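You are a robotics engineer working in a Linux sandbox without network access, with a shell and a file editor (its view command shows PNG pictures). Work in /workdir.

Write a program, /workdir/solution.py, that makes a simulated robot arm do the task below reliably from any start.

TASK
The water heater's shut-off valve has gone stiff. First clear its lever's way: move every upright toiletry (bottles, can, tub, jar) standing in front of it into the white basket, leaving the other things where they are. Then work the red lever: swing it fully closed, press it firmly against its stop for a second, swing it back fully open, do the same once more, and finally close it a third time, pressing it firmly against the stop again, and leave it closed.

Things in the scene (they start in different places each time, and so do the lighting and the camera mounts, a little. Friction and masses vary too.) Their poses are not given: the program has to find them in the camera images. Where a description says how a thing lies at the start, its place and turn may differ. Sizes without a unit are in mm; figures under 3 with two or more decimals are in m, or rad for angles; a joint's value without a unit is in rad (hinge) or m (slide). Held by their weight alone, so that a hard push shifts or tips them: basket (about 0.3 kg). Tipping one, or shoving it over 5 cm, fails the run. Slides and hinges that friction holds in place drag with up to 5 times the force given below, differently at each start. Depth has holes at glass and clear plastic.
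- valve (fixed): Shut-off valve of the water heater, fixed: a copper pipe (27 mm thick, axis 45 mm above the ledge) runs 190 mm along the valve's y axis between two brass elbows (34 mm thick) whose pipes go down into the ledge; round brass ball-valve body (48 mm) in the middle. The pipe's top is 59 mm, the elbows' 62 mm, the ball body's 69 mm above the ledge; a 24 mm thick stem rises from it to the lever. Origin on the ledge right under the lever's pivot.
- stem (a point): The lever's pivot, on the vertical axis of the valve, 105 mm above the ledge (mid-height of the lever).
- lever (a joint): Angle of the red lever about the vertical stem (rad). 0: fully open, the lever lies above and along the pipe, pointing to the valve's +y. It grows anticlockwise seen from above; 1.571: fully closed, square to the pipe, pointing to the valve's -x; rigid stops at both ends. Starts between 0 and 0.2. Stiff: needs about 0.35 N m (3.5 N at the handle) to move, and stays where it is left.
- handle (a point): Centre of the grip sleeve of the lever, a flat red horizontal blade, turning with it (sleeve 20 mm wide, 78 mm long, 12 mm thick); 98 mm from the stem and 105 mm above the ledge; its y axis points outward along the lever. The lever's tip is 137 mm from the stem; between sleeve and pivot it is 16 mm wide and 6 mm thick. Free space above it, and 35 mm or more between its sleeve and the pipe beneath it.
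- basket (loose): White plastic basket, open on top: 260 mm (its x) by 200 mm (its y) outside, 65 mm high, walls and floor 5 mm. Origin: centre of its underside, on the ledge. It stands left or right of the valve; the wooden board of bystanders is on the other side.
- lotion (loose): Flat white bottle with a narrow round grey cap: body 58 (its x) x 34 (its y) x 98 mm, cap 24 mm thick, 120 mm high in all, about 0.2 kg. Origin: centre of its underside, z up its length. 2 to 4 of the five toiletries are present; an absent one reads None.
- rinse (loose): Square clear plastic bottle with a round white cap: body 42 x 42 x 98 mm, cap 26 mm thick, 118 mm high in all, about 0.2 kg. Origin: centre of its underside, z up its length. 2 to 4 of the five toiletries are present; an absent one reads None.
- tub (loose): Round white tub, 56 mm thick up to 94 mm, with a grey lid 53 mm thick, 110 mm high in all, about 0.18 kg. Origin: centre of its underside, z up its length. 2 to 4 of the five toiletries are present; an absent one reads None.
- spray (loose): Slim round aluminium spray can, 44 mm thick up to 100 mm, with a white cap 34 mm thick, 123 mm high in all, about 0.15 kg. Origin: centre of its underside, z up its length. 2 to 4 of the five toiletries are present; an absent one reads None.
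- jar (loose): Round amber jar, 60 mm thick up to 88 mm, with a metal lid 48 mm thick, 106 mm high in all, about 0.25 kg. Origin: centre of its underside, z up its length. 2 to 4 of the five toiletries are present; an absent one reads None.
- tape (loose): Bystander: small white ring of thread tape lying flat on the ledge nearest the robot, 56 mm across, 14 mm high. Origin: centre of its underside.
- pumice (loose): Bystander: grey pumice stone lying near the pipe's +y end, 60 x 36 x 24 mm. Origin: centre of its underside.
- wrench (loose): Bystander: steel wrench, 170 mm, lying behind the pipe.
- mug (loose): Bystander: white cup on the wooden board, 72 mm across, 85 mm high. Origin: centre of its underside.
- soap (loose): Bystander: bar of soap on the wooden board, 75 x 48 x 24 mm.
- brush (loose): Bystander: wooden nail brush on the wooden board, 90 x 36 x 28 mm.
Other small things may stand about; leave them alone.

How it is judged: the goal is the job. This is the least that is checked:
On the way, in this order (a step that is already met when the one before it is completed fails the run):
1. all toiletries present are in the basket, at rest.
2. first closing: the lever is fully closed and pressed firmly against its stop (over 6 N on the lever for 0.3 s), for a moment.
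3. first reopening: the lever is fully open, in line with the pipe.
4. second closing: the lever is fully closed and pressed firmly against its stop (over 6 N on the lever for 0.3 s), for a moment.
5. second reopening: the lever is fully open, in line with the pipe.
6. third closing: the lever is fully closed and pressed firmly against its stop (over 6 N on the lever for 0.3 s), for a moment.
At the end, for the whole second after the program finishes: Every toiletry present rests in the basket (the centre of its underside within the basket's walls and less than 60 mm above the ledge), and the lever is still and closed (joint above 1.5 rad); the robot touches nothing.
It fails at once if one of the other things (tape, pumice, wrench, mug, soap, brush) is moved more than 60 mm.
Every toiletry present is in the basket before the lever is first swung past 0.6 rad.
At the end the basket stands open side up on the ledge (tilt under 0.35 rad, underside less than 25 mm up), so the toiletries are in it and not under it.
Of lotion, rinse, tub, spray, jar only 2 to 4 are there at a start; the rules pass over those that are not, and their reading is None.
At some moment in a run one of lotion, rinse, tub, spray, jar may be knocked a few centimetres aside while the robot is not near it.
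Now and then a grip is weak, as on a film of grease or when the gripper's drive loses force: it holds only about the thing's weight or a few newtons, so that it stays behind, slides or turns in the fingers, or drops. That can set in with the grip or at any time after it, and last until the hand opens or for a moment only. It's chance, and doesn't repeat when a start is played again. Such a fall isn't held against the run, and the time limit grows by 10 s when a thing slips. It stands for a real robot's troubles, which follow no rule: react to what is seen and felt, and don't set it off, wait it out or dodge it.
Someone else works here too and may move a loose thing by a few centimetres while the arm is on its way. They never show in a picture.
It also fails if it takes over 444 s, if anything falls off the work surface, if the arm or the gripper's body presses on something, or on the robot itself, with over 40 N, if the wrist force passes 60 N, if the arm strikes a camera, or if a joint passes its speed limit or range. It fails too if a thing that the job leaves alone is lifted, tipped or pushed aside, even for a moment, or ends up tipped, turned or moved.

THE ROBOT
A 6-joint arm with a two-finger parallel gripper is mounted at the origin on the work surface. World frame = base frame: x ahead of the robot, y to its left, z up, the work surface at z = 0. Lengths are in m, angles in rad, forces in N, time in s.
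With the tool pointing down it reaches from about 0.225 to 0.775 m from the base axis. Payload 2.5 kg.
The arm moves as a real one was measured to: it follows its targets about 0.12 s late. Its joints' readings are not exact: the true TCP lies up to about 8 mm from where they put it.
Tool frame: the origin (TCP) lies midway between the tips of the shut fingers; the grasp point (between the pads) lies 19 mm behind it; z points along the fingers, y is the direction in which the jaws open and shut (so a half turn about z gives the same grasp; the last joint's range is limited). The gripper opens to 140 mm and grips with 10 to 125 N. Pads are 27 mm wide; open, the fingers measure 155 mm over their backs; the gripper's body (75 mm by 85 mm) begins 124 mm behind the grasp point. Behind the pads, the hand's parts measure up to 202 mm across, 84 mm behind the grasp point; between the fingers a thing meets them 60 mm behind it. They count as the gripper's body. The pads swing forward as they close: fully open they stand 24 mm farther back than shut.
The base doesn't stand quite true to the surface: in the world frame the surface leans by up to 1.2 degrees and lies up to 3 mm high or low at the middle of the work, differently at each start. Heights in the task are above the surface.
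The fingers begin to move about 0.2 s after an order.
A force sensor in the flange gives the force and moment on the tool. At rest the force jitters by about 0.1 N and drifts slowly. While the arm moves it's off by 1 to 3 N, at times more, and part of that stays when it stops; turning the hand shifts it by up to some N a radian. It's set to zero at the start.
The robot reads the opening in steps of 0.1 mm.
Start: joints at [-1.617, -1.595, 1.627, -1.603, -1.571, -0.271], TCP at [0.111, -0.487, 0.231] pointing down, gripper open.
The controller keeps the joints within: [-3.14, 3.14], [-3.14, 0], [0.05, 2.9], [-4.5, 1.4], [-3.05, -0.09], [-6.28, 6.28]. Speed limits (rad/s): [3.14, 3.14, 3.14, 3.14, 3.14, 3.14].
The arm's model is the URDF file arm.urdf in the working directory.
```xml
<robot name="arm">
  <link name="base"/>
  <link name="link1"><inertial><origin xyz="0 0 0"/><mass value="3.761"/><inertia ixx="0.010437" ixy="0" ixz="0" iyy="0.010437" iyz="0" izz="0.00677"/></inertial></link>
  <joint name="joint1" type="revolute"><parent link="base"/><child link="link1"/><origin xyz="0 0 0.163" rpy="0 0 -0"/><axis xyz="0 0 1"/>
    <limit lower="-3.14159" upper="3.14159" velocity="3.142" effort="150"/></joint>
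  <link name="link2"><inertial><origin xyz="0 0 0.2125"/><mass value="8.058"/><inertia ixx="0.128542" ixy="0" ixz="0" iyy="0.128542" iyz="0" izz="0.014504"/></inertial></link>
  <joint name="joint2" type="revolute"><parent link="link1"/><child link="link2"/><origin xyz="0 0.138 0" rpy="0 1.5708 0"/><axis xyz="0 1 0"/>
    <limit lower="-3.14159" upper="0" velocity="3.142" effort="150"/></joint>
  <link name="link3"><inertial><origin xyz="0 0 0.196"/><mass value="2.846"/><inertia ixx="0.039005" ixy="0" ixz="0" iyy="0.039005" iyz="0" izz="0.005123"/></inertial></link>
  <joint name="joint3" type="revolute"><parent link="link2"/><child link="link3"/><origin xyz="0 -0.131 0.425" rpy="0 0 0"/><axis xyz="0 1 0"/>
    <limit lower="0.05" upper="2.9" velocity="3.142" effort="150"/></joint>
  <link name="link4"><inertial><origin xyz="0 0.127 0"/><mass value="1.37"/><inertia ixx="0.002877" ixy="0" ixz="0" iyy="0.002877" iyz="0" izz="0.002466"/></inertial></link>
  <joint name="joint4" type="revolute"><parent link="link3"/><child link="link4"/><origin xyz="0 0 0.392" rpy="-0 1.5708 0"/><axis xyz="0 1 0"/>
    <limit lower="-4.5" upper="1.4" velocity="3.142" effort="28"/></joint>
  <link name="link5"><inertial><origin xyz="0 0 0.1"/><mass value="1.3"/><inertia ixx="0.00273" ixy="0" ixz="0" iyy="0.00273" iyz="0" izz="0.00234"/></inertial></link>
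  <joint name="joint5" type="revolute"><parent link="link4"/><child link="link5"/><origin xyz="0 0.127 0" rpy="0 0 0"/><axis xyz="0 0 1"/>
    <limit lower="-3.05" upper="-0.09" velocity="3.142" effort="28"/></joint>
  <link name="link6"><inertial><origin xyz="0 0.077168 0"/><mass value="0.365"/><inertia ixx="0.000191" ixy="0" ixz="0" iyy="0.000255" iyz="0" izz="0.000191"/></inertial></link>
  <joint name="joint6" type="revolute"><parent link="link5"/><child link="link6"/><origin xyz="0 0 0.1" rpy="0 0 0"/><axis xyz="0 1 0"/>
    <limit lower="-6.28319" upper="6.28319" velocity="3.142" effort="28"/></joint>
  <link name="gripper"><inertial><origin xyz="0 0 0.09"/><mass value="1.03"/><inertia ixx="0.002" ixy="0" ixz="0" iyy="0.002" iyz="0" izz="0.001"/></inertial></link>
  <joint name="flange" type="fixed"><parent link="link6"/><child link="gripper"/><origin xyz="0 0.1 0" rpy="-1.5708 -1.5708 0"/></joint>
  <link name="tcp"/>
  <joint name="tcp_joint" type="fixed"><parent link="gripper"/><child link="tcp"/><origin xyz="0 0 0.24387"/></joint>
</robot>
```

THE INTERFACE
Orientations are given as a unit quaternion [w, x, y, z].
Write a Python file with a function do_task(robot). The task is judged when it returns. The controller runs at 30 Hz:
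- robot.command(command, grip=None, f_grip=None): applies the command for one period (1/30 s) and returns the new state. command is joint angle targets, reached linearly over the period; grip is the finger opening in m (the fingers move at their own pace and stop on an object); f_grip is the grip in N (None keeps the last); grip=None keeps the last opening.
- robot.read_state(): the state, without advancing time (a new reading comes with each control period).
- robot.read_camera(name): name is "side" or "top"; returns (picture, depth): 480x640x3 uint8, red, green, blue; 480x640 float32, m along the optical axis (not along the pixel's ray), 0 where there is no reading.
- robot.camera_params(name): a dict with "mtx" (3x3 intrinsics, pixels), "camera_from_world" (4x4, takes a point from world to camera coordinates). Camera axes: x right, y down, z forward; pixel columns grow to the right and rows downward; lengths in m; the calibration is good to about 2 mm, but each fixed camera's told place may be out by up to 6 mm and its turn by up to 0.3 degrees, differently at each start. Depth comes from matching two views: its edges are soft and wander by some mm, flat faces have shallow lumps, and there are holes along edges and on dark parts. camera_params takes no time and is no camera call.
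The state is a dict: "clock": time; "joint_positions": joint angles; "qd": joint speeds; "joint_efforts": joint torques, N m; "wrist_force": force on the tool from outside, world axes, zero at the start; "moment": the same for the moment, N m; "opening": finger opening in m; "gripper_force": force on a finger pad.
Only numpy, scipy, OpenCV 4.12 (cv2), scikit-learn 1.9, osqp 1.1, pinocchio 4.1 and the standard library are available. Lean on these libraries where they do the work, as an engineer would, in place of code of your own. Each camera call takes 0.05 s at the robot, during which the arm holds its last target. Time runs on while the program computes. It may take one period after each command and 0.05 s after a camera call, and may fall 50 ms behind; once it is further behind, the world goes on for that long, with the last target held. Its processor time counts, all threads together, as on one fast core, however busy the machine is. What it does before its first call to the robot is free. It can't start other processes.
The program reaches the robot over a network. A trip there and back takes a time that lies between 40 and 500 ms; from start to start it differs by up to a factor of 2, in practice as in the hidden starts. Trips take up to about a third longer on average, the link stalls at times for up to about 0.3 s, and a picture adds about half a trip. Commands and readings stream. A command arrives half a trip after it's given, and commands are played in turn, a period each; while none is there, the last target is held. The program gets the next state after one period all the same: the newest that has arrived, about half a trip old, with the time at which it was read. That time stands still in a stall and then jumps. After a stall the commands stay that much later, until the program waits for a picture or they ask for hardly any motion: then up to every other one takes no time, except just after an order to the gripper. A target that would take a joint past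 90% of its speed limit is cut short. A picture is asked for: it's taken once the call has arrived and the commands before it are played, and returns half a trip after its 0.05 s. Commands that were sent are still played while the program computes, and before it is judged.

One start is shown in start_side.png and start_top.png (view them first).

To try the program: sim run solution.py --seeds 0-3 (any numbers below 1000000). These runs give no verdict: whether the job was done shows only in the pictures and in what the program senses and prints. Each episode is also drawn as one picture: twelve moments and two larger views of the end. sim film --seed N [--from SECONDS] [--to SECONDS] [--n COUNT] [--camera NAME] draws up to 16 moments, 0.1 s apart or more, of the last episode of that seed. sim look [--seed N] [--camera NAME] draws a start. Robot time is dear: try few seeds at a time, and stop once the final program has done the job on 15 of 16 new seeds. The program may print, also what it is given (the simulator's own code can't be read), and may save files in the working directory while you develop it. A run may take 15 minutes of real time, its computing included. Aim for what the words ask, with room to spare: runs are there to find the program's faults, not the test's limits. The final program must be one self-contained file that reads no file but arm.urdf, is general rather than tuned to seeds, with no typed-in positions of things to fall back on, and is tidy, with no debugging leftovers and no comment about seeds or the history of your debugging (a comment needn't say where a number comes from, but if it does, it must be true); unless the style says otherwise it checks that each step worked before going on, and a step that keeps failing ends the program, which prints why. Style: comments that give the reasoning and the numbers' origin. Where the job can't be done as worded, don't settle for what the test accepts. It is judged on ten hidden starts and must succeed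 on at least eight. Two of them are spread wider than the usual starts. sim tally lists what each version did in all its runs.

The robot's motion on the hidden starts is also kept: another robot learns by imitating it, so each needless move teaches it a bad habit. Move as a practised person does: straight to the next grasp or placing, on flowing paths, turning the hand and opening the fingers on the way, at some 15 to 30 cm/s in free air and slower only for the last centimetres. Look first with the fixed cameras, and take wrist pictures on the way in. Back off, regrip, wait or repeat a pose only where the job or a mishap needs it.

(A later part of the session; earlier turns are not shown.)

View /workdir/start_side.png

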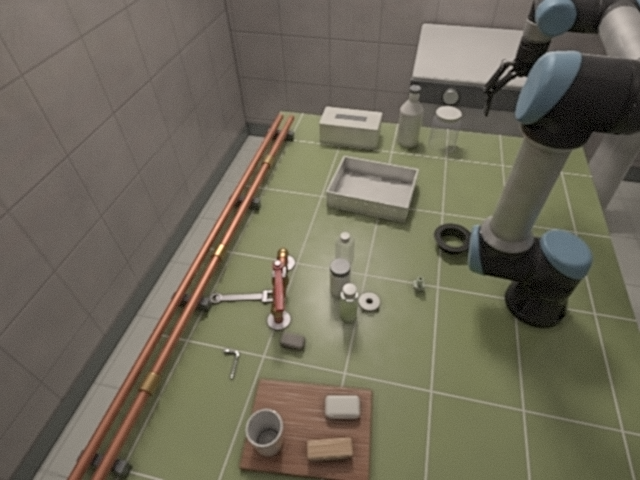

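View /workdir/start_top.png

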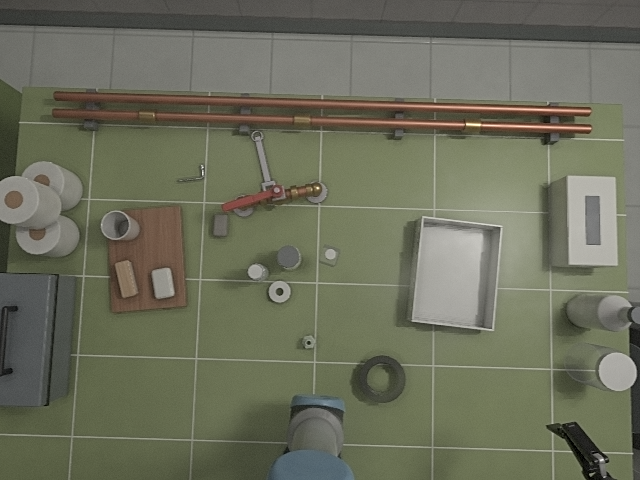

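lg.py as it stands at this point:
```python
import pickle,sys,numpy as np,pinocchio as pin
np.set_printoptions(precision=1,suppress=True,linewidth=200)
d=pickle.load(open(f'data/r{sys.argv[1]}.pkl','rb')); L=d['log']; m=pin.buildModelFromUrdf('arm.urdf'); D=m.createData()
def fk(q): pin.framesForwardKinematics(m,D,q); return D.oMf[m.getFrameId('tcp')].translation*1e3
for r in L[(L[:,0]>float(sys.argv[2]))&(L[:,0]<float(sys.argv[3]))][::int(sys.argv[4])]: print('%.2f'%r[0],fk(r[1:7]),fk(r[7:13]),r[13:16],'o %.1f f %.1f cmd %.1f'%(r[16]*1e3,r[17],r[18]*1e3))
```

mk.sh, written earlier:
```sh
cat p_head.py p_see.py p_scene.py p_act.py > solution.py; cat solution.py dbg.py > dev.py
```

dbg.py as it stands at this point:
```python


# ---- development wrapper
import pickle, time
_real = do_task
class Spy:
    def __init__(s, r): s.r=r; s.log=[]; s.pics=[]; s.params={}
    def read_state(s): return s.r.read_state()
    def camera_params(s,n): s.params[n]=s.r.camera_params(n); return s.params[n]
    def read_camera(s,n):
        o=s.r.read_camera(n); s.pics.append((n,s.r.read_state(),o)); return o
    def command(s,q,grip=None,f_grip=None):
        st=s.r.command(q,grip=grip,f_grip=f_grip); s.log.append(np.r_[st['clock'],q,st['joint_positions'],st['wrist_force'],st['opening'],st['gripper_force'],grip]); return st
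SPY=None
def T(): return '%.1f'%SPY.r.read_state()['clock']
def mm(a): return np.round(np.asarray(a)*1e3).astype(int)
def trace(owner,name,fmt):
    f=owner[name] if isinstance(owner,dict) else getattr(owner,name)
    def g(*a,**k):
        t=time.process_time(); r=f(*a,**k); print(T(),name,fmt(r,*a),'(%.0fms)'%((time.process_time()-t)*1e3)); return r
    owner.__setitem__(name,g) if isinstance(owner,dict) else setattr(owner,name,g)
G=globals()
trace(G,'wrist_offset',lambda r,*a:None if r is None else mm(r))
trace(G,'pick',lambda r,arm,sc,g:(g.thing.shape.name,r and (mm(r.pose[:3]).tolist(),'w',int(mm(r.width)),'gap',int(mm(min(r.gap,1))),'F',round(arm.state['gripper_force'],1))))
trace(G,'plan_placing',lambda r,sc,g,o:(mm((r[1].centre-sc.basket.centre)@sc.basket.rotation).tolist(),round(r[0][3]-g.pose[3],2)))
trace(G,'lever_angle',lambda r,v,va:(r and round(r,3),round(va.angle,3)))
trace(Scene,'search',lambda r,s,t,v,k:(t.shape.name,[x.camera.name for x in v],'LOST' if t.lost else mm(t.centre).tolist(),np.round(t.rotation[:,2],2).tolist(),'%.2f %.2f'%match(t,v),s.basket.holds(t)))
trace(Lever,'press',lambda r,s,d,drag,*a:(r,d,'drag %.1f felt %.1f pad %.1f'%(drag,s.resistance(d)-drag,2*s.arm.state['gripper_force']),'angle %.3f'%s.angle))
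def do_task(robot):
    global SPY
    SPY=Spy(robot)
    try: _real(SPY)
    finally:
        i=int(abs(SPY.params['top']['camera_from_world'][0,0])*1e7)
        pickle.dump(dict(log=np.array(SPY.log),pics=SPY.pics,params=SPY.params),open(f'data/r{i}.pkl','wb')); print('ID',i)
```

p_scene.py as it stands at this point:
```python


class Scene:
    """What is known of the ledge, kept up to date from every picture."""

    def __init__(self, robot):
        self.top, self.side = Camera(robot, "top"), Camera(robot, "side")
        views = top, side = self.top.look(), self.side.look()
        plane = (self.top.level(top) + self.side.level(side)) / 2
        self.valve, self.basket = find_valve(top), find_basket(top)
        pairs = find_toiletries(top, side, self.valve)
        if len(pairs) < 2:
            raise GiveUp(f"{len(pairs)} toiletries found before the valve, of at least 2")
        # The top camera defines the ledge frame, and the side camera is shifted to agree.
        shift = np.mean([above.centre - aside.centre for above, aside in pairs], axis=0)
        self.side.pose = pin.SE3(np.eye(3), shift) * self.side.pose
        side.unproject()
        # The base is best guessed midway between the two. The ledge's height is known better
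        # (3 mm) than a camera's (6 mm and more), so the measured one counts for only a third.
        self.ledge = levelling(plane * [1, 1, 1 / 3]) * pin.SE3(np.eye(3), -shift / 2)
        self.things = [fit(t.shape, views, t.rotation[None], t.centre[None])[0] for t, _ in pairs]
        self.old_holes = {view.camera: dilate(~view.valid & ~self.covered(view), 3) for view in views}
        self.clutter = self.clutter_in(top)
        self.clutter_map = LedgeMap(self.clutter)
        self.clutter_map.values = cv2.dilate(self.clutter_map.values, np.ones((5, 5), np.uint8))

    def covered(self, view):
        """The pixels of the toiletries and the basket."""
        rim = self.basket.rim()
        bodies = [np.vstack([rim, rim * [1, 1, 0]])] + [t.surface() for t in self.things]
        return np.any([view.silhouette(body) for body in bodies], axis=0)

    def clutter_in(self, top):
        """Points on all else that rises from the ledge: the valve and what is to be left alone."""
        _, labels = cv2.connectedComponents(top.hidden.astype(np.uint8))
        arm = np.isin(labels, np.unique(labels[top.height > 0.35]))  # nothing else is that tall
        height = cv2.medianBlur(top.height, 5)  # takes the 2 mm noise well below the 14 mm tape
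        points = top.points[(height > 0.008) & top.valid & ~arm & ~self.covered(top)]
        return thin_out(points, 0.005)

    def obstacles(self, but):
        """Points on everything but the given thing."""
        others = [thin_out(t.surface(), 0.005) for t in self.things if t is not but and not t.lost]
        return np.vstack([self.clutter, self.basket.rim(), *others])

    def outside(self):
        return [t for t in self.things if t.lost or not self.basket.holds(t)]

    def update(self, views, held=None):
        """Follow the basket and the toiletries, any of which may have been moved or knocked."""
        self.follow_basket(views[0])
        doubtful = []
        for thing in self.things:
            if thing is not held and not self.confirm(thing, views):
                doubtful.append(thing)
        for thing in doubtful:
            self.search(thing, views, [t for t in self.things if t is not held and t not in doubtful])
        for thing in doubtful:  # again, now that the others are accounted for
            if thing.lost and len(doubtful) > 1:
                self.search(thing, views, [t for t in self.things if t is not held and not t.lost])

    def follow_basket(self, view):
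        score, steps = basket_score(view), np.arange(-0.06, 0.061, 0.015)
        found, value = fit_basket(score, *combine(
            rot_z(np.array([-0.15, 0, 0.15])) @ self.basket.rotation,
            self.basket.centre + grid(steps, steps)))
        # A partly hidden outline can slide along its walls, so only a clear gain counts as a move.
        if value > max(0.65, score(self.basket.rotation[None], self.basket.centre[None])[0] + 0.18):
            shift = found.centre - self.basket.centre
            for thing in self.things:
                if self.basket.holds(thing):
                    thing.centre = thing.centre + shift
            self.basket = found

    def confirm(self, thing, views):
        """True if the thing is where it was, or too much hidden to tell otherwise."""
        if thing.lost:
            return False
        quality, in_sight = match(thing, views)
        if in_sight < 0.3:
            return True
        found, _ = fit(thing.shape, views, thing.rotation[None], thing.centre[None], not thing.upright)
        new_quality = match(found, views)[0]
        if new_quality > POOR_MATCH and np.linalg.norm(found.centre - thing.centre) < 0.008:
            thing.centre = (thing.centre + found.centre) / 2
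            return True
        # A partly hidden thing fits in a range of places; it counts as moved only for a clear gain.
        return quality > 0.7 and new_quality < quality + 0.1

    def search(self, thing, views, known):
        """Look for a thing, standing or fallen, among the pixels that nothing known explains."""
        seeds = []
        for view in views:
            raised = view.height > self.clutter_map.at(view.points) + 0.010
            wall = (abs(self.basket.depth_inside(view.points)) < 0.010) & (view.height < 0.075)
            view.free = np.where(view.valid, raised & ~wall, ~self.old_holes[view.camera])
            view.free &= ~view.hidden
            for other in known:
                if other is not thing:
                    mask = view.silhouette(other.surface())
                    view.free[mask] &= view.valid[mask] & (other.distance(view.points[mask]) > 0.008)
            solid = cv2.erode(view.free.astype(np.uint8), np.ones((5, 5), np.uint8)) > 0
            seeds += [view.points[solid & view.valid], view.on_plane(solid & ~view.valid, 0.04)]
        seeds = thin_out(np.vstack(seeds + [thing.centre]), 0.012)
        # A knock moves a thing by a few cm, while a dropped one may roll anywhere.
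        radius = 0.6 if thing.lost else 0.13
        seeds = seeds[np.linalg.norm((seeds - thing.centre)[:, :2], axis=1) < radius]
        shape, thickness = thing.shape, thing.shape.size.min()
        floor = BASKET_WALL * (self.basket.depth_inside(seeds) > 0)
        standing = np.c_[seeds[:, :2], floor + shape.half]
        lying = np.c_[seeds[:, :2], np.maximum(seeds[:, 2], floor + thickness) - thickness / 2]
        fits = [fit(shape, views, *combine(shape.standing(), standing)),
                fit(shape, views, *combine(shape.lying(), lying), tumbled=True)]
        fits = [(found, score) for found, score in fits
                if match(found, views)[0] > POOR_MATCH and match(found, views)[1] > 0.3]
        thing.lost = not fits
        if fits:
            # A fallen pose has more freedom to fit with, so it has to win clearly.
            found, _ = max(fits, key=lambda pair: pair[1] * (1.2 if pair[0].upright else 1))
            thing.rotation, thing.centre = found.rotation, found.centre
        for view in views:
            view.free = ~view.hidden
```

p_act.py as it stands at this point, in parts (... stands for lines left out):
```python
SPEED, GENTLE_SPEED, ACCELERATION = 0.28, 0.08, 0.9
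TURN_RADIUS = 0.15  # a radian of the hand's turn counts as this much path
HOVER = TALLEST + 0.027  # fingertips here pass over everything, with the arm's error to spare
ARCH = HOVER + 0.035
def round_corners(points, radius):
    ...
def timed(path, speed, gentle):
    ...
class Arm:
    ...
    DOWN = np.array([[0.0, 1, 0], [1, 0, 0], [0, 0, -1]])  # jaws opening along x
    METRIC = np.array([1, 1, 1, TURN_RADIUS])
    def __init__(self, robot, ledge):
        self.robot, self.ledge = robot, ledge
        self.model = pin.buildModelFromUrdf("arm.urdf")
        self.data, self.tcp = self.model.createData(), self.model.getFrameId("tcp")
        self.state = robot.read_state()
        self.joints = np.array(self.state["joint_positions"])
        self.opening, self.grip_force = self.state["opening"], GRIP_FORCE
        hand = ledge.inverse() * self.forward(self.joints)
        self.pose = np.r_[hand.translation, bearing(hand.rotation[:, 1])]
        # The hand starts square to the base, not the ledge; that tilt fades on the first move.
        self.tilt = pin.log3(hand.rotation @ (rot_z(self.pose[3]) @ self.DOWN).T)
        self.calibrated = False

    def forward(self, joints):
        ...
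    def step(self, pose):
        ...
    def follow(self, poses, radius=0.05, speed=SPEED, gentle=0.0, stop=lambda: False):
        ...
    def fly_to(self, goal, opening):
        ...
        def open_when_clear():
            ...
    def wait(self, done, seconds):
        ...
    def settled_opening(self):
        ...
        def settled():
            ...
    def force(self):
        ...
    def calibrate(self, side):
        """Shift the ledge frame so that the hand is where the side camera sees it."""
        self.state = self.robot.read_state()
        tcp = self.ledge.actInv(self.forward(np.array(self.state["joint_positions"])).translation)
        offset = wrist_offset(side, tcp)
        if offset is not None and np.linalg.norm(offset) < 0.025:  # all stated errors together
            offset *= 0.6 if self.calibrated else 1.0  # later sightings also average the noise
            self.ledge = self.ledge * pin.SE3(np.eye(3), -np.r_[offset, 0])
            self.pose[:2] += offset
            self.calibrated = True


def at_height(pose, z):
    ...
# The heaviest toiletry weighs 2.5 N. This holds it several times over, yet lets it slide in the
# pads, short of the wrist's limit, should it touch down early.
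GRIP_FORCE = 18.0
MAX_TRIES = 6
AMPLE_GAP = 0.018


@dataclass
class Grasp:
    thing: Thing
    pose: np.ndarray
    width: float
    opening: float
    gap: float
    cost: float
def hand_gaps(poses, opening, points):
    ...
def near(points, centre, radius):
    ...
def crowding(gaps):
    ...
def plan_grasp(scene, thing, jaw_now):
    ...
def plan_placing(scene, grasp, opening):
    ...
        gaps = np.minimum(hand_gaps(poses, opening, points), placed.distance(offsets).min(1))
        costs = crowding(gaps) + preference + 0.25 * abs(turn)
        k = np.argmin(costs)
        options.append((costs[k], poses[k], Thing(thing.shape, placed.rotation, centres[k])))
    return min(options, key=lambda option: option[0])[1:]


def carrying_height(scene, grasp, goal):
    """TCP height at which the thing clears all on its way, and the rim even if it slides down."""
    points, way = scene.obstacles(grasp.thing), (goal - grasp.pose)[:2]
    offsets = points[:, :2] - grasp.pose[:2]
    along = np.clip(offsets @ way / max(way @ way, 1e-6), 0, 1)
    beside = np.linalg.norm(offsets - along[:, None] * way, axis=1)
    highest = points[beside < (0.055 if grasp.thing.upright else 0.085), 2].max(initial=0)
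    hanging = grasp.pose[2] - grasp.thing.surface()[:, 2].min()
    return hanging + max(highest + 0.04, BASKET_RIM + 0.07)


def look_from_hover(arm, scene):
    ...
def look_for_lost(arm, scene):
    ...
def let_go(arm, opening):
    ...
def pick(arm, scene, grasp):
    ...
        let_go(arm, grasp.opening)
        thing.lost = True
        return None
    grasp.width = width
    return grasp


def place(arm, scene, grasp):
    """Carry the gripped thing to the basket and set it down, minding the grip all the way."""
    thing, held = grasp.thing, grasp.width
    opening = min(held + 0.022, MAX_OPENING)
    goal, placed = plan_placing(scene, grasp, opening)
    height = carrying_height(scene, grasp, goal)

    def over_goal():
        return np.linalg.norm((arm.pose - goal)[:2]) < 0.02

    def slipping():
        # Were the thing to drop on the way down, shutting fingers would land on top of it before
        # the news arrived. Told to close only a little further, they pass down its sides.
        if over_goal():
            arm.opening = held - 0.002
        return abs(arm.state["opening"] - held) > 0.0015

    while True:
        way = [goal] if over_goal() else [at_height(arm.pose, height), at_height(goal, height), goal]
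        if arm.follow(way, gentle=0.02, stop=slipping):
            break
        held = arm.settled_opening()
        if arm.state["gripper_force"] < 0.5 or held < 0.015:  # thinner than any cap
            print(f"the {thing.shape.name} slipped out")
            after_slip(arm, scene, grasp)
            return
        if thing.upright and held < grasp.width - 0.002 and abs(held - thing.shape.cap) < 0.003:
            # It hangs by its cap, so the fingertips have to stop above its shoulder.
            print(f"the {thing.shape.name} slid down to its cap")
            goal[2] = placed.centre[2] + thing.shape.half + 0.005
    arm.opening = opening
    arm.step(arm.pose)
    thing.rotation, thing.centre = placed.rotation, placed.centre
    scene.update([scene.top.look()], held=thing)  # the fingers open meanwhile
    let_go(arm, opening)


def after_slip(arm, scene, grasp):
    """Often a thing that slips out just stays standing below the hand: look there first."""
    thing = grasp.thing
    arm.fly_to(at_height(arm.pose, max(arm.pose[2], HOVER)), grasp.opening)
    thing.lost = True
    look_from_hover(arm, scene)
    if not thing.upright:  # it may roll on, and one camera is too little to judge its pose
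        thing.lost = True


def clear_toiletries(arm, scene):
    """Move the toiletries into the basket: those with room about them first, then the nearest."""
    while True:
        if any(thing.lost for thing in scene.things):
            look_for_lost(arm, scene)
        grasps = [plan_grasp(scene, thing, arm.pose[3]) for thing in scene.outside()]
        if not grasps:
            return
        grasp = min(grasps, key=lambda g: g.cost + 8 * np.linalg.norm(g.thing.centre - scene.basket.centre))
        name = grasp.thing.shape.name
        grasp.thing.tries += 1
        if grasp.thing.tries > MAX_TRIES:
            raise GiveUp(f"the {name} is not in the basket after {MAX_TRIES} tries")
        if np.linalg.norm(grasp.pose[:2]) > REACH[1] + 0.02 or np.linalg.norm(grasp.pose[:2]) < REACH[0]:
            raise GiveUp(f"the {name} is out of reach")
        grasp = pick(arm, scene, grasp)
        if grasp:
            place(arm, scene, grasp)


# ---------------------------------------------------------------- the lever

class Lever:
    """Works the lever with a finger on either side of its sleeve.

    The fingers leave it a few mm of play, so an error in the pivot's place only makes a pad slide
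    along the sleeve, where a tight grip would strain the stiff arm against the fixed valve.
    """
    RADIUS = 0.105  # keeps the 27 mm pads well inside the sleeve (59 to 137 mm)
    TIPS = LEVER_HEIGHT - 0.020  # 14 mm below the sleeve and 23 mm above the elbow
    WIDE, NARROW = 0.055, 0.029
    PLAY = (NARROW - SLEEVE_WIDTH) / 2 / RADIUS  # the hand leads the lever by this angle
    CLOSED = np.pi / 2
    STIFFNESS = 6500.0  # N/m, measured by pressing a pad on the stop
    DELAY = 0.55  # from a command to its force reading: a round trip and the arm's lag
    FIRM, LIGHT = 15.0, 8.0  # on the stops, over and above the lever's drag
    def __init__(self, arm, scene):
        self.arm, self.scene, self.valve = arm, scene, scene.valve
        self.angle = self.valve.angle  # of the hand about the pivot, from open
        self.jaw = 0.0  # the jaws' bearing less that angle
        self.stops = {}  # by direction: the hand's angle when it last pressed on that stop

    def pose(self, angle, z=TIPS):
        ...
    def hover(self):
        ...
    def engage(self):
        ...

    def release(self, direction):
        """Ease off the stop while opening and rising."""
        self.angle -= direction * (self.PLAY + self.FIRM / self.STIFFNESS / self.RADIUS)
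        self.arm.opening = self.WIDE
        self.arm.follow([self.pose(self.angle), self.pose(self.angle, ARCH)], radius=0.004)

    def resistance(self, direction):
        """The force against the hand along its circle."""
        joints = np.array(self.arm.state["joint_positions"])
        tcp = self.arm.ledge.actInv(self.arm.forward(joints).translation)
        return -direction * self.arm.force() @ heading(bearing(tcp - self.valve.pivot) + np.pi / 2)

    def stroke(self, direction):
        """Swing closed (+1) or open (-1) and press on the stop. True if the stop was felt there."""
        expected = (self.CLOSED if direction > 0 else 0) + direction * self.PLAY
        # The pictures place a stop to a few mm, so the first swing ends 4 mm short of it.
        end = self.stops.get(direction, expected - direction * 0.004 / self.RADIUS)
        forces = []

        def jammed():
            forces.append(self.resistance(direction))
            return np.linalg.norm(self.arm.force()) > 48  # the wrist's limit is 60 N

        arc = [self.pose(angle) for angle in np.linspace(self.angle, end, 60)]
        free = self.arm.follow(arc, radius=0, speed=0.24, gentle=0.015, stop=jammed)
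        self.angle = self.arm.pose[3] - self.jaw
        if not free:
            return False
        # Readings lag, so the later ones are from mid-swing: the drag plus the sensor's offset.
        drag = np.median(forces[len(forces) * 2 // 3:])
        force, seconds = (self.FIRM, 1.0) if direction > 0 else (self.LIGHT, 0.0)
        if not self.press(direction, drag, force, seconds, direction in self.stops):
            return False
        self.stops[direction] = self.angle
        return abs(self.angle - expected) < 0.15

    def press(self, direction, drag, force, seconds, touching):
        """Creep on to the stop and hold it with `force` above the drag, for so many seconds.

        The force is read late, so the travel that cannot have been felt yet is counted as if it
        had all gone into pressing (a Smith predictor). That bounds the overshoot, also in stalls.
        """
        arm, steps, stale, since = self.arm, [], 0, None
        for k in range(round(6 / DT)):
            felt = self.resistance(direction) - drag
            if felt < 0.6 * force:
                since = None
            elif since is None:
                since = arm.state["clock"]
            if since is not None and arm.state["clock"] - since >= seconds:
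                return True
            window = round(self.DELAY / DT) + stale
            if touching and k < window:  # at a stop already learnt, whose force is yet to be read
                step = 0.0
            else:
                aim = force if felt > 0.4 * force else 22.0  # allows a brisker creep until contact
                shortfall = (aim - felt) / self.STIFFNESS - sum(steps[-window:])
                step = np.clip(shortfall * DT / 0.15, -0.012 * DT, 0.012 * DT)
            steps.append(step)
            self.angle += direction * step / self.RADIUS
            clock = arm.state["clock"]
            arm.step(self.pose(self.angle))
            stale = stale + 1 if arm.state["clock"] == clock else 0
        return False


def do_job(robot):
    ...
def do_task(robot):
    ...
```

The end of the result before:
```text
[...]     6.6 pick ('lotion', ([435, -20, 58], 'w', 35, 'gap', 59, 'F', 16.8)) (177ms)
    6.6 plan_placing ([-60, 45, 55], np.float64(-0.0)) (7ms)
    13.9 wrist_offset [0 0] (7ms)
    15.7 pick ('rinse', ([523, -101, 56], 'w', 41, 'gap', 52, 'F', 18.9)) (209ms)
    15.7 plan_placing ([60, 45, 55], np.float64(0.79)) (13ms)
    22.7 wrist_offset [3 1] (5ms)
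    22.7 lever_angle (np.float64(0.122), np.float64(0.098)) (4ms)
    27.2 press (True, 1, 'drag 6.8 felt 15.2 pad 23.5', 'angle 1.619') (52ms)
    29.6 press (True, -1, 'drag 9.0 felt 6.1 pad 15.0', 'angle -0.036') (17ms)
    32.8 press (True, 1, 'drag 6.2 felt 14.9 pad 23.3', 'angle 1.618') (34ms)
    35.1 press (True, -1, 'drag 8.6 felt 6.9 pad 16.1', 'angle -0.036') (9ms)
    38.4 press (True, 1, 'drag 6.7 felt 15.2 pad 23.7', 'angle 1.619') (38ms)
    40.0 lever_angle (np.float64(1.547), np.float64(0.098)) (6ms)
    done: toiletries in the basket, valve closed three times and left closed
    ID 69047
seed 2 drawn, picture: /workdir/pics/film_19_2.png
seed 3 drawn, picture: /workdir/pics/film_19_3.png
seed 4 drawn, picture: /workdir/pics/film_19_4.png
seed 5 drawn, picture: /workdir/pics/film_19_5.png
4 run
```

```bash
cd /workdir; cat > rp.py <<'E'
import pickle,sys
exec(open('/workdir/solution.py').read())
np.set_printoptions(precision=1,suppress=True,linewidth=200)
for i in sys.argv[1:]:
    d=pickle.load(open(f'data/r{i}.pkl','rb')); P=d['pics']; it=iter(P)
    class R:
        def camera_params(s,n): return d['params'][n]
        def read_camera(s,n): return next(it)[2]
    sc=Scene(R()); b=sc.basket; print(i,b.centre*1e3)
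    L=d['log']; F=np.linalg.norm(L[:,13:16],axis=1); print('peak',F.max(),L[F.argmax(),0],L[F.argmax(),13:16])
    for n,st,o in P[2:]:
        v=View(getattr(sc,n),*o); score=basket_score(v); steps=np.arange(-0.06, 0.061, 0.015); b=sc.basket
        f,val=fit_basket(score,*combine(rot_z(np.array([-0.15, 0, 0.15])) @ b.rotation,b.centre + grid(steps, steps)))
        old=score(b.rotation[None],b.centre[None])[0]
        print('  %.1f'%st['clock'],n,(f.centre-b.centre)*1e3,'%.2f old %.2f new %.2f'%(wrap(bearing(f.rotation[:,0])-bearing(b.rotation[:,0])),old,val))
        if val>max(.65,old+.08): sc.basket=f
E
python rp.py 24775 150721 69047 110559
```

```text
24775 [ 491.3 -297.2    0. ]
peak 47.31695151852174 42.2917 [-44.   -6.9  16. ]
  4.2 side [1.4 4.9 0. ] 0.03 old 0.70 new 0.76
  5.8 top [ 17.5 -10.2   0. ] 0.01 old 0.53 new 0.89
  9.1 top [-0.2  1.4  0. ] -0.01 old 0.69 new 0.71
  12.1 side [0.4 4.5 0. ] -0.02 old 0.72 new 0.77
  13.8 top [-1.   0.8  0. ] -0.00 old 0.89 new 0.90
  17.7 top [-0.1  1.4  0. ] -0.01 old 0.69 new 0.70
  21.0 side [1.5 4.8 0. ] 0.00 old 0.42 new 0.45
  22.6 top [-0.1  1.2  0. ] -0.01 old 0.93 new 0.93
  26.2 top [1.1 3.4 0. ] -0.02 old 0.56 new 0.57
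  29.0 side [0.7 3.9 0. ] -0.01 old 0.77 new 0.82
  46.7 side [1.  8.6 0. ] 0.02 old 0.52 new 0.58
150721 [ 479.  -443.1    0. ]
peak 28.65655880512224 31.675 [-7.  26.9  6.8]
  4.3 side [-13.9  22.6   0. ] -0.02 old 0.48 new 0.89
  5.8 top [0.4 0.9 0. ] 0.02 old 0.89 new 0.90
  7.5 side [-2.2  0.   0. ] 0.02 old 0.87 new 0.88
  8.5 side [-1.6 -0.1  0. ] 0.04 old 0.87 new 0.88
  10.0 top [0.9 0.2 0. ] 0.03 old 0.86 new 0.87
  13.7 top [-0.3  0.6  0. ] 0.01 old 0.84 new 0.84
  17.1 side [-1.3  0.6  0. ] 0.01 old 0.61 new 0.61
  18.6 top [ 0.1 -0.8  0. ] 0.03 old 0.95 new 0.95
  22.8 top [-0.5  0.2  0. ] 0.00 old 0.67 new 0.67
  26.4 side [-2.2  2.6  0. ] 0.03 old 0.63 new 0.64
  43.5 side [0.5 1.1 0. ] 0.01 old 0.81 new 0.83
69047 [453.9 380.5   0. ]
peak 37.98580499880432 30.025 [-31.  -16.6  14.5]
  4.7 side [-1.3 -0.6  0. ] -0.00 old 0.92 new 0.93
  6.4 top [0.3 1.3 0. ] 0.01 old 0.96 new 0.97
  10.3 top [-0.2 -1.3  0. ] 0.04 old 0.63 new 0.64
  13.9 side [-2.2 -3.   0. ] 0.01 old 0.92 new 0.93
  15.6 top [-0.3  0.6  0. ] 0.01 old 0.96 new 0.96
  19.9 top [ 1.7 -3.   0. ] 0.00 old 0.41 new 0.43
  22.7 side [-2.4 -0.7  0. ] 0.02 old 0.93 new 0.95
  40.0 side [-2.7 -1.9  0. ] 0.01 old 0.92 new 0.94
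110559 [ 533.8 -218.9    0. ]
peak 32.09473578193462 48.55 [-29.4   8.5   9.5]
  4.3 side [3.3 3.9 0. ] 0.01 old 0.69 new 0.72
  5.8 top [0.3 1.2 0. ] 0.01 old 0.91 new 0.92
  8.9 top [-0.2  0.3  0. ] -0.01 old 0.67 new 0.68
  11.6 side [2.  0.4 0. ] -0.01 old 0.57 new 0.58
  13.2 top [0.2 0.9 0. ] -0.00 old 0.91 new 0.92
  16.5 top [ 0.1 -0.2  0. ] -0.00 old 0.67 new 0.67
  19.6 side [-0.2  0.9  0. ] 0.01 old 0.58 new 0.60
  21.1 top [-1.1  1.1  0. ] 0.01 old 0.92 new 0.93
  24.7 top [-0.2  0.8  0. ] 0.00 old 0.76 new 0.77
  27.6 side [1.4 9.9 0. ] 0.07 old 0.36 new 0.38
  29.3 top [0.4 0.9 0. ] 0.02 old 0.92 new 0.93
  32.8 top [0.1 1.5 0. ] 0.00 old 0.48 new 0.49
  35.5 side [1.9 1.7 0. ] -0.00 old 0.76 new 0.78
  52.7 side [-0.1  2.2  0. ] 0.01 old 0.48 new 0.49
```

```bash
cd /workdir; python lg.py 24775 4.3 5.9 4; python lg.py 24775 1.5 4 6; echo; python lg.py 150721 1.6 3.2 4; python lg.py 150721 6 7.6 2;  python lg.py 24775 41.3 42.6 3
```

```text
4.33 [ 471.  -103.3  150. ] [ 471.3 -102.7  152.9] [ 0.3 -0.7  0.5] o 75.9 f 0.0 cmd 75.9
4.46 [ 469.7 -105.2  134.7] [ 471.3 -102.7  152.9] [ 0.  -0.7  1. ] o 75.9 f 0.0 cmd 75.9
4.59 [ 469.6 -105.4  111.2] [ 471.3 -102.7  152.9] [ 0.1 -0.7  0.7] o 75.9 f 0.0 cmd 75.9
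4.70 [ 469.7 -105.    88.6] [ 471.3 -102.9  152.6] [ 0.2 -0.8  1.4] o 75.9 f 0.0 cmd 75.9
4.87 [ 469.8 -104.8   74.4] [ 470.7 -104.3  144. ] [ 0.3 -0.2  1.4] o 75.9 f 0.0 cmd 75.9
4.99 [ 469.9 -104.7   64. ] [ 469.9 -105.4  126.2] [-0.7 -0.4 -0.5] o 75.9 f 0.0 cmd 75.9
5.10 [ 470.  -104.6   59. ] [ 469.8 -105.3  107.4] [ 0.7 -1.1 -0.8] o 75.9 f 0.0 cmd 75.9
5.88 [ 470.  -104.6   58.9] [ 470.  -104.6   58.9] [ 0.3 -0.6  0.5] o 51.5 f 0.0 cmd 0.0
1.52 [ 139.5 -457.5  227.8] [ 111.5 -487.4  231.2] [0.2 0.1 0. ] o 140.0 f 0.0 cmd 75.9
1.71 [ 177.1 -417.3  223.3] [ 112.5 -486.3  231. ] [-1.  -0.8 -0.4] o 140.0 f 0.0 cmd 75.9
1.92 [ 215.3 -376.5  218.7] [ 127.3 -470.6  229.2] [-1.6 -1.6  0.8] o 101.0 f 0.0 cmd 75.9
2.12 [ 253.4 -335.8  214.1] [ 161.  -435.   225.3] [-0.3 -0.1 -0.6] o 75.9 f 0.0 cmd 75.9
2.33 [ 291.5 -295.   209.5] [ 200.6 -392.8  220.6] [-0.3 -0.4 -0.3] o 75.9 f 0.0 cmd 75.9
2.52 [ 329.7 -254.3  204.9] [ 238.7 -352.1  216. ] [-0.6 -0.8  0.4] o 75.9 f 0.0 cmd 75.9
2.72 [ 367.8 -213.6  200.4] [ 275.2 -313.1  211.6] [-0.4 -0.1 -0.8] o 75.9 f 0.0 cmd 75.9
2.92 [ 406.  -172.8  195.8] [ 313.4 -272.4  207. ] [-0.2  0.1 -0.1] o 75.9 f 0.0 cmd 75.9
3.09 [ 444.  -132.1  190.8] [ 346.7 -236.8  203. ] [-0.   0.1 -0. ] o 75.9 f 0.0 cmd 75.9
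3.32 [ 469.5 -104.8  167. ] [ 389.5 -191.   197.8] [ 0.3 -1.4  0.2] o 75.9 f 0.0 cmd 75.9
3.51 [ 471.3 -102.7  153.2] [ 425.5 -152.5  193.5] [ 0.3 -0.3  0.8] o 75.9 f 0.0 cmd 75.9

1.63 [ 213.2 -411.3  223.8] [ 138.6 -467.3  229.1] [-1.7 -1.5 -0.3] o 88.5 f 0.0 cmd 66.0
1.77 [ 241.6 -390.   221.7] [ 164.9 -447.8  227.3] [-0.3 -1.1  0.5] o 66.1 f 0.0 cmd 66.0
1.90 [ 270.  -368.8  219.6] [ 193.1 -426.8  225.3] [-0.7 -1.3 -1.5] o 66.1 f 0.0 cmd 66.0
2.02 [ 298.4 -347.6  217.5] [ 219.7 -406.9  223.3] [-1.6  0.  -0. ] o 66.1 f 0.0 cmd 66.0
2.17 [ 326.8 -326.3  215.4] [ 249.9 -384.3  221.1] [-1.6  0.  -0.6] o 66.1 f 0.0 cmd 66.0
2.30 [ 355.2 -305.1  213.4] [ 278.3 -363.1  219.1] [ 0.3 -0.7 -0.7] o 66.1 f 0.0 cmd 66.0
2.42 [ 383.6 -283.8  211.3] [ 304.9 -343.2  217.1] [-0.6 -1.1  0.4] o 66.1 f 0.0 cmd 66.0
2.57 [ 412.  -262.6  209.2] [ 335.  -320.6  214.9] [-2.  -0.5 -0.7] o 66.1 f 0.0 cmd 66.0
2.70 [ 440.4 -241.3  207.1] [ 363.4 -299.4  212.8] [-0.6  0.2 -2. ] o 66.1 f 0.0 cmd 66.0
2.83 [ 468.8 -220.1  205.1] [ 390.  -279.5  210.9] [-1.2  0.6 -0.1] o 66.1 f 0.0 cmd 66.0
2.98 [ 497.2 -198.8  203. ] [ 421.9 -255.6  208.6] [-1.1 -0.9 -1.2] o 66.1 f 0.0 cmd 66.0
3.10 [ 525.6 -177.6  200.9] [ 448.5 -235.7  206.6] [-3.  -0.8 -0.5] o 66.1 f 0.0 cmd 66.0
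6.01 [642.2 -92.2  60.7] [642.4 -92.3  60.9] [-0.5 -0.3  1.2] o 33.6 f 18.3 cmd 0.0
6.08 [642.2 -92.2  60.7] [642.4 -92.3  60.9] [-0.5 -0.6  1.6] o 33.6 f 18.3 cmd 0.0
6.14 [642.2 -92.2  61.3] [642.3 -92.3  60.9] [-1.2 -1.5  1. ] o 33.3 f 21.1 cmd 0.0
6.21 [642.1 -92.2  63.8] [642.3 -92.3  60.8] [-0.7 -0.9  0.8] o 33.6 f 10.8 cmd 0.0
6.28 [642.  -92.2  69.7] [642.3 -92.3  60.8] [-0.7 -0.7  0.1] o 33.7 f 6.6 cmd 0.0
6.33 [641.8 -92.2  79.7] [642.3 -92.3  60.8] [-0.8 -0.6  0.3] o 33.7 f 6.4 cmd 0.0
6.40 [641.5 -92.2  93.6] [642.2 -92.2  60.8] [-0.5 -0.4 -0.2] o 33.7 f 6.3 cmd 0.0
6.47 [641.2 -92.3 110.6] [642.1 -92.2  61.1] [-0.8 -0.2 -1. ] o 33.7 f 6.2 cmd 0.0
6.55 [640.8 -92.3 129.1] [641.9 -92.2  63.6] [-1.5 -0.3 -2.3] o 33.7 f 5.8 cmd 0.0
6.60 [640.5 -92.3 147.8] [641.7 -92.2  67.2] [-1.  -0.3 -1.4] o 33.7 f 5.4 cmd 0.0
6.67 [638.6 -94.5 166.1] [641.6 -92.2  76.3] [-1.4 -0.1 -2.5] o 33.7 f 4.3 cmd 0.0
6.74 [ 633.3 -102.   182.2] [641.4 -92.2  88.5] [-0.9 -0.3 -2.5] o 33.6 f 4.9 cmd 0.0
6.81 [ 626.8 -111.5  191.5] [641.3 -92.3 103.9] [-1.3  0.  -2.6] o 22.9 f 10.1 cmd 0.0
6.86 [ 625.1 -113.9  193.8] [641.1 -92.3 116.8] [-1.2  0.8 -2.2] o 19.3 f 0.0 cmd 0.0
6.94 [ 625.1 -113.9  193.8] [640.8 -92.6 139.7] [-1.1  0.5 -1.2] o 0.1 f 0.0 cmd 0.0
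7.01 [ 625.1 -113.9  193.8] [639.2 -94.5 157.9] [ 0.6  0.9 -1.3] o 0.0 f 0.0 cmd 0.0
7.06 [ 625.1 -113.9  193.8] [636.4 -98.5 170.5] [0.2 1.1 0.7] o 0.0 f 0.0 cmd 0.0
7.59 [ 625.3 -113.7  193.4] [ 625.1 -113.9  193.8] [-1.6 -0.4 -1.2] o 0.0 f 0.0 cmd 66.0
41.34 [682.8  57.9  87. ] [627.2  53.7  86. ] [-9.1 -3.5 -0.4] o 29.0 f 4.8 cmd 29.0
41.44 [686.9  56.9  87. ] [640.5  57.1  86.1] [-9.3 -5.5 -1.9] o 29.0 f 4.7 cmd 29.0
41.53 [688.8  56.5  87. ] [652.8  58.5  86.2] [-8.3 -7.7 -1.9] o 29.0 f 4.6 cmd 29.0
41.64 [688.9  56.4  87. ] [666.3  58.4  86.2] [-9.2 -8.4 -1.9] o 29.0 f 4.4 cmd 29.0
41.73 [688.9  56.4  87. ] [674.8  57.7  86.2] [-10.5  -6.3  -0.6] o 29.0 f 4.3 cmd 29.0
41.83 [688.9  56.4  87. ] [681.   56.8  86.3] [-10.8  -7.1  -1.3] o 29.0 f 4.3 cmd 29.0
41.94 [688.9  56.4  87. ] [684.1  56.1  86.1] [-31.4  -5.9  11.1] o 29.2 f 14.3 cmd 29.0
42.04 [688.1  56.6  87. ] [684.5  55.9  86. ] [-41.5  -6.4  16. ] o 29.2 f 19.4 cmd 29.0
42.12 [683.9  57.6  87. ] [684.6  55.8  86. ] [-43.3  -6.6  16.3] o 29.2 f 20.2 cmd 29.0
42.23 [674.6  59.2  87. ] [684.6  55.8  86. ] [-43.9  -6.7  16. ] o 29.2 f 20.4 cmd 29.0
42.33 [661.7  60.   86.9] [684.6  55.8  86. ] [-43.9  -6.8  16.4] o 29.2 f 20.4 cmd 29.0
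42.44 [648.   59.1  86.8] [684.5  55.9  86. ] [-41.1  -6.7  14.9] o 29.2 f 19.2 cmd 29.0
42.53 [634.5  56.4  86.6] [683.9  56.2  86.1] [-24.9  -6.4   6.9] o 29.2 f 11.5 cmd 29.0
```

```bash
cd /workdir; python - <<'E'
s=open('p_scene.py').read()
i=s.index('    def update('); j=s.index('    def confirm')
s=s[:i]+'''    def update(self, views, held=None):
        """Follow the basket and the toiletries, any of which may have been moved or knocked.

        Returns True if something has changed.
        """
        basket_moved = self.follow_basket(views[0])
        free = [thing for thing in self.things if thing is not held]
        doubtful = [thing for thing in free if not self.confirm(thing, views)]
        known = [thing for thing in free if thing not in doubtful]
        for thing in sorted(doubtful, key=lambda thing: thing.lost):  # the short searches first
            self.search(thing, views, known)
            if not thing.lost:
                known.append(thing)
        return basket_moved or bool(doubtful)

    def follow_basket(self, view):
        score, steps = basket_score(view), np.arange(-0.06, 0.061, 0.015)
        found, value = fit_basket(score, *combine(
            rot_z(np.array([-0.15, 0, 0.15])) @ self.basket.rotation,
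            self.basket.centre + grid(steps, steps)))
        # A fresh fit gains up to 0.06 by noise alone, and about 0.35 for a move of 2 cm.
        moved = value > max(0.5, score(self.basket.rotation[None], self.basket.centre[None])[0] + 0.1)
        if moved:
            self.basket = found
        return moved

'''+s[j:]
s=s.replace('''                if other is not thing:
                    mask = view.silhouette(other.surface())
                    view.free[mask] &= view.valid[mask] & (other.distance(view.points[mask]) > 0.008)
''','''                mask = view.silhouette(other.surface())
                view.free[mask] &= view.valid[mask] & (other.distance(view.points[mask]) > 0.008)
''')
s=s.replace('''            thing.rotation, thing.centre = found.rotation, found.centre
''','''            # One camera can follow a fallen thing that rolls, but it takes two to place it anew.
            rolled = not was_lost and abs(found.rotation[:, 2] @ thing.rotation[:, 2]) > 0.95
            thing.rotation, thing.centre = found.rotation, found.centre
            thing.lost = not (len(views) > 1 or found.upright or rolled or self.basket.holds(found))
''')
s=s.replace("        thing.lost = not fits\n","        was_lost, thing.lost = thing.lost, True\n")
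open('p_scene.py','w').write(s)

s=open('p_act.py').read()
s=s.replace("        self.calibrated = False\n","        self.sightings = 0\n")
s=s.replace('''            offset *= 0.6 if self.calibrated else 1.0  # later sightings also average the noise
''','''            # A sighting scatters by 2 mm, so average, but keep up with the arm's changing error.
            self.sightings += 1
            offset /= min(self.sightings, 3)
''').replace("            self.calibrated = True\n","")
i=s.index('def place('); j=s.index('def clear_toiletries')
s=s[:i]+'''def place(arm, scene, grasp):
    """Carry the gripped thing to the basket and set it down, minding the grip all the way."""
    thing, held = grasp.thing, grasp.width
    opening = min(held + 0.022, MAX_OPENING)

    def go(poses, gentle=0.0):
        """Follow the poses. If the fingers move on the way, halt and see what they hold."""
        nonlocal held
        if arm.follow(poses, gentle=gentle, stop=lambda: abs(arm.state["opening"] - held) > 0.0015):
            return True
        held = arm.settled_opening()
        if arm.state["gripper_force"] < 0.5 or held < 0.015:  # thinner than any cap
            raise Slipped
        return False

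    def carry_to(goal):
        height = max(carrying_height(scene, grasp, arm.pose, goal), arm.pose[2])
        while not go([at_height(arm.pose, height), at_height(goal, height)]):
            pass

    def setting_down():
        if thing.upright and held < grasp.width - 0.002 and abs(held - thing.shape.cap) < 0.003:
            # It has slid down to its cap, so the fingertips have to stop above its shoulder.
            return at_height(goal, placed.centre[2] + thing.shape.half + 0.005)
        return goal

    goal, placed = plan_placing(scene, grasp, opening)
    carry_to(goal)
    # The basket or something in it may have been moved while the arm was on its way.
    if scene.update([scene.side.look()], held=thing):
        goal, placed = plan_placing(scene, grasp, opening)
        carry_to(goal)
    arm.state = arm.robot.read_state()
    while True:
        # Were the thing to drop on the way down, shutting fingers would land on top of it before
        # the news arrived. Told to close only a little further, they pass down its sides.
        arm.opening = held - 0.002
        if go([setting_down()], gentle=0.02):
            break
    arm.opening = opening
    arm.step(arm.pose)
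    thing.rotation, thing.centre = placed.rotation, placed.centre
    scene.update([scene.top.look()], held=thing)  # the fingers open meanwhile
    let_go(arm, opening)


'''+s[j:]
s=s.replace('''        if grasp:
            place(arm, scene, grasp)
''','''        if grasp is None:
            continue
        try:
            place(arm, scene, grasp)
        except Slipped:
            print(f"the {name} slipped out")
            # Lost during the lift, it most likely still stands there, as the next look will show.
            grasp.thing.lost = np.linalg.norm((arm.pose - grasp.pose)[:2]) > 0.10
            if arm.pose[2] < HOVER:
                let_go(arm, min(grasp.width + 0.022, MAX_OPENING))
''')
s=s.replace('''@dataclass
class Grasp:''','''class Slipped(Exception):
    """The thing has left the fingers."""


@dataclass
class Grasp:''')
s=s.replace("def carrying_height(scene, grasp, goal):","def carrying_height(scene, grasp, start, goal):").replace("(goal - grasp.pose)[:2]\n    offsets = points[:, :2] - grasp.pose[:2]","(goal - start)[:2]\n    offsets = points[:, :2] - start[:2]")
# lever
s=s.replace('''    PLAY = (NARROW - SLEEVE_WIDTH) / 2 / RADIUS  # the hand leads the lever by this angle
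''','''    PLAY = (NARROW - SLEEVE_WIDTH) / 2 / RADIUS  # the hand leads the lever by up to this angle
''')
s=s.replace('''    STIFFNESS = 6500.0  # N/m, measured by pressing a pad on the stop
''','''    # N/m, measured with a pad on the stop: from target to contact, and from target to joint readings.
    STIFFNESS, SERVO_STIFFNESS = 6500.0, 10000.0
''')
s=s.replace("# by direction: the hand's angle when it last pressed on that stop","# by direction: the hand's angle that presses on that stop, once felt")
i=s.index('    def resistance('); j=s.index('        forces = []')
s=s[:i]+'''    def read_bearing(self):
        """Where the joint readings put the hand, about the pivot."""
        joints = np.array(self.arm.state["joint_positions"])
        return bearing(self.arm.ledge.actInv(self.arm.forward(joints).translation) - self.valve.pivot)

    def resistance(self, direction):
        """The force against the hand along its circle."""
        return -direction * self.arm.force() @ heading(self.read_bearing() + np.pi / 2)

    def stroke(self, direction):
        """Swing closed (+1) or open (-1) and press on the stop. True if the stop was felt there."""
        expected = (self.CLOSED if direction > 0 else 0) + direction * self.PLAY
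        # The pictures place a stop to a few mm, so the first swing to it ends 6 mm short.
        end = self.stops.get(direction, expected - direction * 0.006 / self.RADIUS)
'''+s[j:]
s=s.replace('''        self.stops[direction] = self.angle
        return abs(self.angle - expected) < 0.15
''','''        stop = wrap(self.read_bearing() - self.valve.open_bearing)
        self.stops[direction] = stop + direction * (drag + force) / self.SERVO_STIFFNESS / self.RADIUS
        return abs(stop - expected) < 0.15
''')
s=s.replace("aim = force if felt > 0.4 * force else 22.0  # allows a brisker creep until contact","# Until contact, creep as fast as a peak of 35 N allows.\n                aim = force if felt > 0.4 * force else max(35 - drag, force)")
open('p_act.py','w').write(s)
s=open('dbg.py').read()
s=s.replace("def do_task(robot):","""_fb=Scene.follow_basket
def fb(s,v):
    b=s.basket; r=_fb(s,v)
    if r: print(T(),'basket moved',v.camera.name,mm(s.basket.centre-b.centre))
    return r
Scene.follow_basket=fb
def do_task(robot):""").replace("trace(G,'lever_angle',lambda r,v,va:(r and round(r,3),round(va.angle,3)))","trace(G,'lever_angle',lambda r,v,va:(r and round(float(r),3),round(float(va.angle),3)))").replace("round(r[0][3]-g.pose[3],2)","round(float(r[0][3]-g.pose[3]),2)")
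open('dbg.py','w').write(s)
E
sh mk.sh; sim run dev.py --seeds 6-9
```

```text
seed 6: ran (65.21 s, 0.47 s of it while the program computed)
  peaks (forces smoothed over 0.04 s; joint_speed as a share of its limit): {'wrist_N': 34.85, 'joint_speed': 0.49}; upsets: ['lotion knocked at 20.6 s']
  printed:
    found: rinse, lotion, jar, spray
    4.7 wrist_offset [1 2] (6ms)
    6.4 pick ('spray', ([475, 137, 61], 'w', 43, 'gap', 40, 'F', 18.8)) (189ms)
    6.4 plan_placing ([-60, 45, 56], -0.0) (14ms)
    the spray slipped out
    8.6 wrist_offset [0 2] (5ms)
    10.3 pick ('spray', ([477, 138, 61], 'w', 43, 'gap', 41, 'F', 18.3)) (129ms)
    10.3 plan_placing ([-60, 45, 56], -0.0) (13ms)
    17.7 wrist_offset [-1  0] (7ms)
    19.5 pick ('jar', ([507, 57, 44], 'w', 59, 'gap', 37, 'F', 18.2)) (181ms)
    19.5 plan_placing ([60, -45, 50], 0.26) (16ms)
    22.2 search ('lotion', ['side'], [530, 25, 49], [0.0, 0.0, 1.0], '0.75 0.84', np.False_) (35ms)
    22.2 plan_placing ([60, -45, 50], 0.26) (17ms)
    26.8 wrist_offset [-2 -1] (8ms)
    28.5 pick ('lotion', ([529, 24, 58], 'w', 33, 'gap', 46, 'F', 19.1)) (190ms)
    28.5 plan_placing ([-60, -45, 55], 0.26) (17ms)
    35.9 wrist_offset [0 0] (6ms)
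    37.6 pick ('rinse', ([602, -27, 56], 'w', 42, 'gap', 62, 'F', 18.3)) (203ms)
    37.6 plan_placing ([45, 30, 55], 0.79) (18ms)
    45.1 wrist_offset [ 1 -1] (5ms)
    45.1 lever_angle (0.106, 0.148) (9ms)
    50.5 press (True, 1, 'drag 4.4 felt 16.1 pad 23.9', 'angle 1.640') (84ms)
    53.0 press (True, -1, 'drag 12.7 felt 5.6 pad 14.5', 'angle -0.015') (20ms)
    56.6 press (True, 1, 'drag 4.3 felt 14.9 pad 22.3', 'angle 1.641') (52ms)
    58.8 press (True, -1, 'drag 13.1 felt 6.2 pad 14.9', 'angle -0.020') (9ms)
    62.5 press (True, 1, 'drag 4.6 felt 14.3 pad 22.2', 'angle 1.641') (56ms)
    63.8 lever_angle (1.573, 0.148) (7ms)
    done: toiletries in the basket, valve closed three times and left closed
    ID 185775
seed 7: ran (49.23 s, 0.17 s of it while the program computed)
  peaks (forces smoothed over 0.04 s; joint_speed as a share of its limit): {'wrist_N': 32.61, 'joint_speed': 0.49}; upsets: ['spray knocked at 31.2 s']
  printed:
    found: spray, rinse, jar
    3.9 wrist_offset [-1  0] (7ms)
    5.7 pick ('jar', ([478, -71, 44], 'w', 59, 'gap', 39, 'F', 18.3)) (186ms)
    5.7 plan_placing ([-60, -45, 50], -0.0) (11ms)
    12.5 wrist_offset [0 1] (4ms)
    14.2 pick ('rinse', ([515, 15, 56], 'w', 42, 'gap', 52, 'F', 17.9)) (134ms)
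    14.2 plan_placing ([60, -45, 55], -0.0) (9ms)
    21.0 wrist_offset [1 1] (5ms)
    22.7 pick ('spray', ([595, 89, 61], 'w', 43, 'gap', 21, 'F', 18.3)) (136ms)
    22.7 plan_placing ([-60, 45, 56], -0.0) (12ms)
    29.8 wrist_offset [-1  1] (5ms)
    29.8 lever_angle (0.06, 0.087) (7ms)
    35.2 press (True, 1, 'drag 10.0 felt 14.8 pad 24.3', 'angle 1.658') (75ms)
    37.5 press (True, -1, 'drag 8.9 felt 5.7 pad 13.8', 'angle -0.023') (12ms)
    40.9 press (True, 1, 'drag 10.4 felt 13.1 pad 22.5', 'angle 1.661') (34ms)
    43.0 press (True, -1, 'drag 8.4 felt 5.6 pad 13.7', 'angle -0.005') (10ms)
    46.5 press (True, 1, 'drag 10.2 felt 13.5 pad 22.8', 'angle 1.659') (48ms)
    47.8 lever_angle (1.59, 0.087) (4ms)
    done: toiletries in the basket, valve closed three times and left closed
    ID 299215
seed 8: ran (42.61 s, 0.23 s of it while the program computed)
  peaks (forces smoothed over 0.04 s; joint_speed as a share of its limit): {'wrist_N': 29.52, 'joint_speed': 0.49}; upsets: ['basket was moved 16 mm at 10.0 s', 'jar knocked at 16.1 s']
  printed:
    found: tub, jar
    4.9 wrist_offset [-1 -3] (7ms)
    6.8 pick ('jar', ([487, 112, 44], 'w', 59, 'gap', 28, 'F', 18.6)) (187ms)
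    6.8 plan_placing ([-60, -45, 50], 0.26) (9ms)
    14.2 wrist_offset [0 2] (5ms)
    14.2 basket moved side [10 12  0]
    16.1 pick ('tub', ([542, -91, 48], 'w', 55, 'gap', 22, 'F', 18.2)) (139ms)
    16.1 plan_placing ([60, -45, 53], -0.0) (10ms)
    19.3 search ('jar', ['side'], [617, 418, 49], [0.0, 0.0, 1.0], '0.68 0.88', np.True_) (31ms)
    19.3 plan_placing ([60, -45, 53], -0.0) (10ms)
    21.0 basket moved top [5 5 0]
    23.8 wrist_offset [-1  1] (5ms)
    23.8 lever_angle (0.12, 0.11) (5ms)
    28.7 press (True, 1, 'drag 11.2 felt 15.7 pad 25.5', 'angle 1.625') (59ms)
    31.1 press (True, -1, 'drag 9.4 felt 6.3 pad 13.7', 'angle -0.023') (16ms)
    34.2 press (True, 1, 'drag 10.8 felt 13.8 pad 23.5', 'angle 1.623') (32ms)
    36.4 press (True, -1, 'drag 8.7 felt 6.2 pad 13.0', 'angle -0.015') (8ms)
    39.6 press (True, 1, 'drag 11.0 felt 13.6 pad 23.1', 'angle 1.623') (37ms)
    41.1 lever_angle (1.547, 0.11) (4ms)
    done: toiletries in the basket, valve closed three times and left closed
    ID 214360
seed 9: ran (60.69 s, 0.3 s of it while the program computed)
  peaks (forces smoothed over 0.04 s; joint_speed as a share of its limit): {'wrist_N': 28.32, 'joint_speed': 0.5}; upsets: ['basket was moved 22 mm at 9.6 s', 'jar knocked at 40.5 s']
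  printed:
    found: lotion, rinse, jar, spray
    4.5 wrist_offset [3 5] (7ms)
    6.2 pick ('spray', ([452, 110, 61], 'w', 43, 'gap', 55, 'F', 18.9)) (188ms)
    6.2 plan_placing ([60, 45, 56], -0.0) (8ms)
    10.4 basket moved top [-18 -11   0]
    13.4 wrist_offset [0 1] (4ms)
    15.2 pick ('rinse', ([478, 15, 56], 'w', 42, 'gap', 38, 'F', 18.4)) (144ms)
    15.2 plan_placing ([-60, 45, 55], -0.0) (7ms)
    22.9 wrist_offset [3 1] (4ms)
    24.7 pick ('jar', ([462, -77, 44], 'w', 59, 'gap', 23, 'F', 18.3)) (157ms)
    24.7 plan_placing ([60, -30, 50], -0.0) (13ms)
    32.5 wrist_offset [-1 -2] (5ms)
    34.3 pick ('lotion', ([561, -64, 58], 'w', 33, 'gap', 41, 'F', 18.8)) (154ms)
    34.3 plan_placing ([-60, -45, 55], -0.26) (11ms)
    41.6 wrist_offset [-1 -1] (5ms)
    41.7 search ('jar', ['side'], [442, 422, 49], [0.0, 0.0, 1.0], '0.80 0.99', np.True_) (42ms)
    41.7 lever_angle (0.117, 0.124) (5ms)
    46.3 press (True, 1, 'drag 6.7 felt 18.0 pad 25.6', 'angle 1.614') (67ms)
    49.3 press (True, -1, 'drag 12.8 felt 7.0 pad 15.7', 'angle -0.043') (37ms)
    52.5 press (True, 1, 'drag 6.9 felt 13.7 pad 21.5', 'angle 1.619') (38ms)
    54.6 press (True, -1, 'drag 12.5 felt 7.1 pad 15.8', 'angle -0.043') (10ms)
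    57.8 press (True, 1, 'drag 7.4 felt 13.0 pad 21.3', 'angle 1.619') (43ms)
    59.3 lever_angle (1.531, 0.124) (6ms)
    done: toiletries in the basket, valve closed three times and left closed
    ID 169912
seed 6 drawn, picture: /workdir/pics/film_23_6.png
seed 7 drawn, picture: /workdir/pics/film_23_7.png
seed 8 drawn, picture: /workdir/pics/film_23_8.png
seed 9 drawn, picture: /workdir/pics/film_23_9.png
4 run
```

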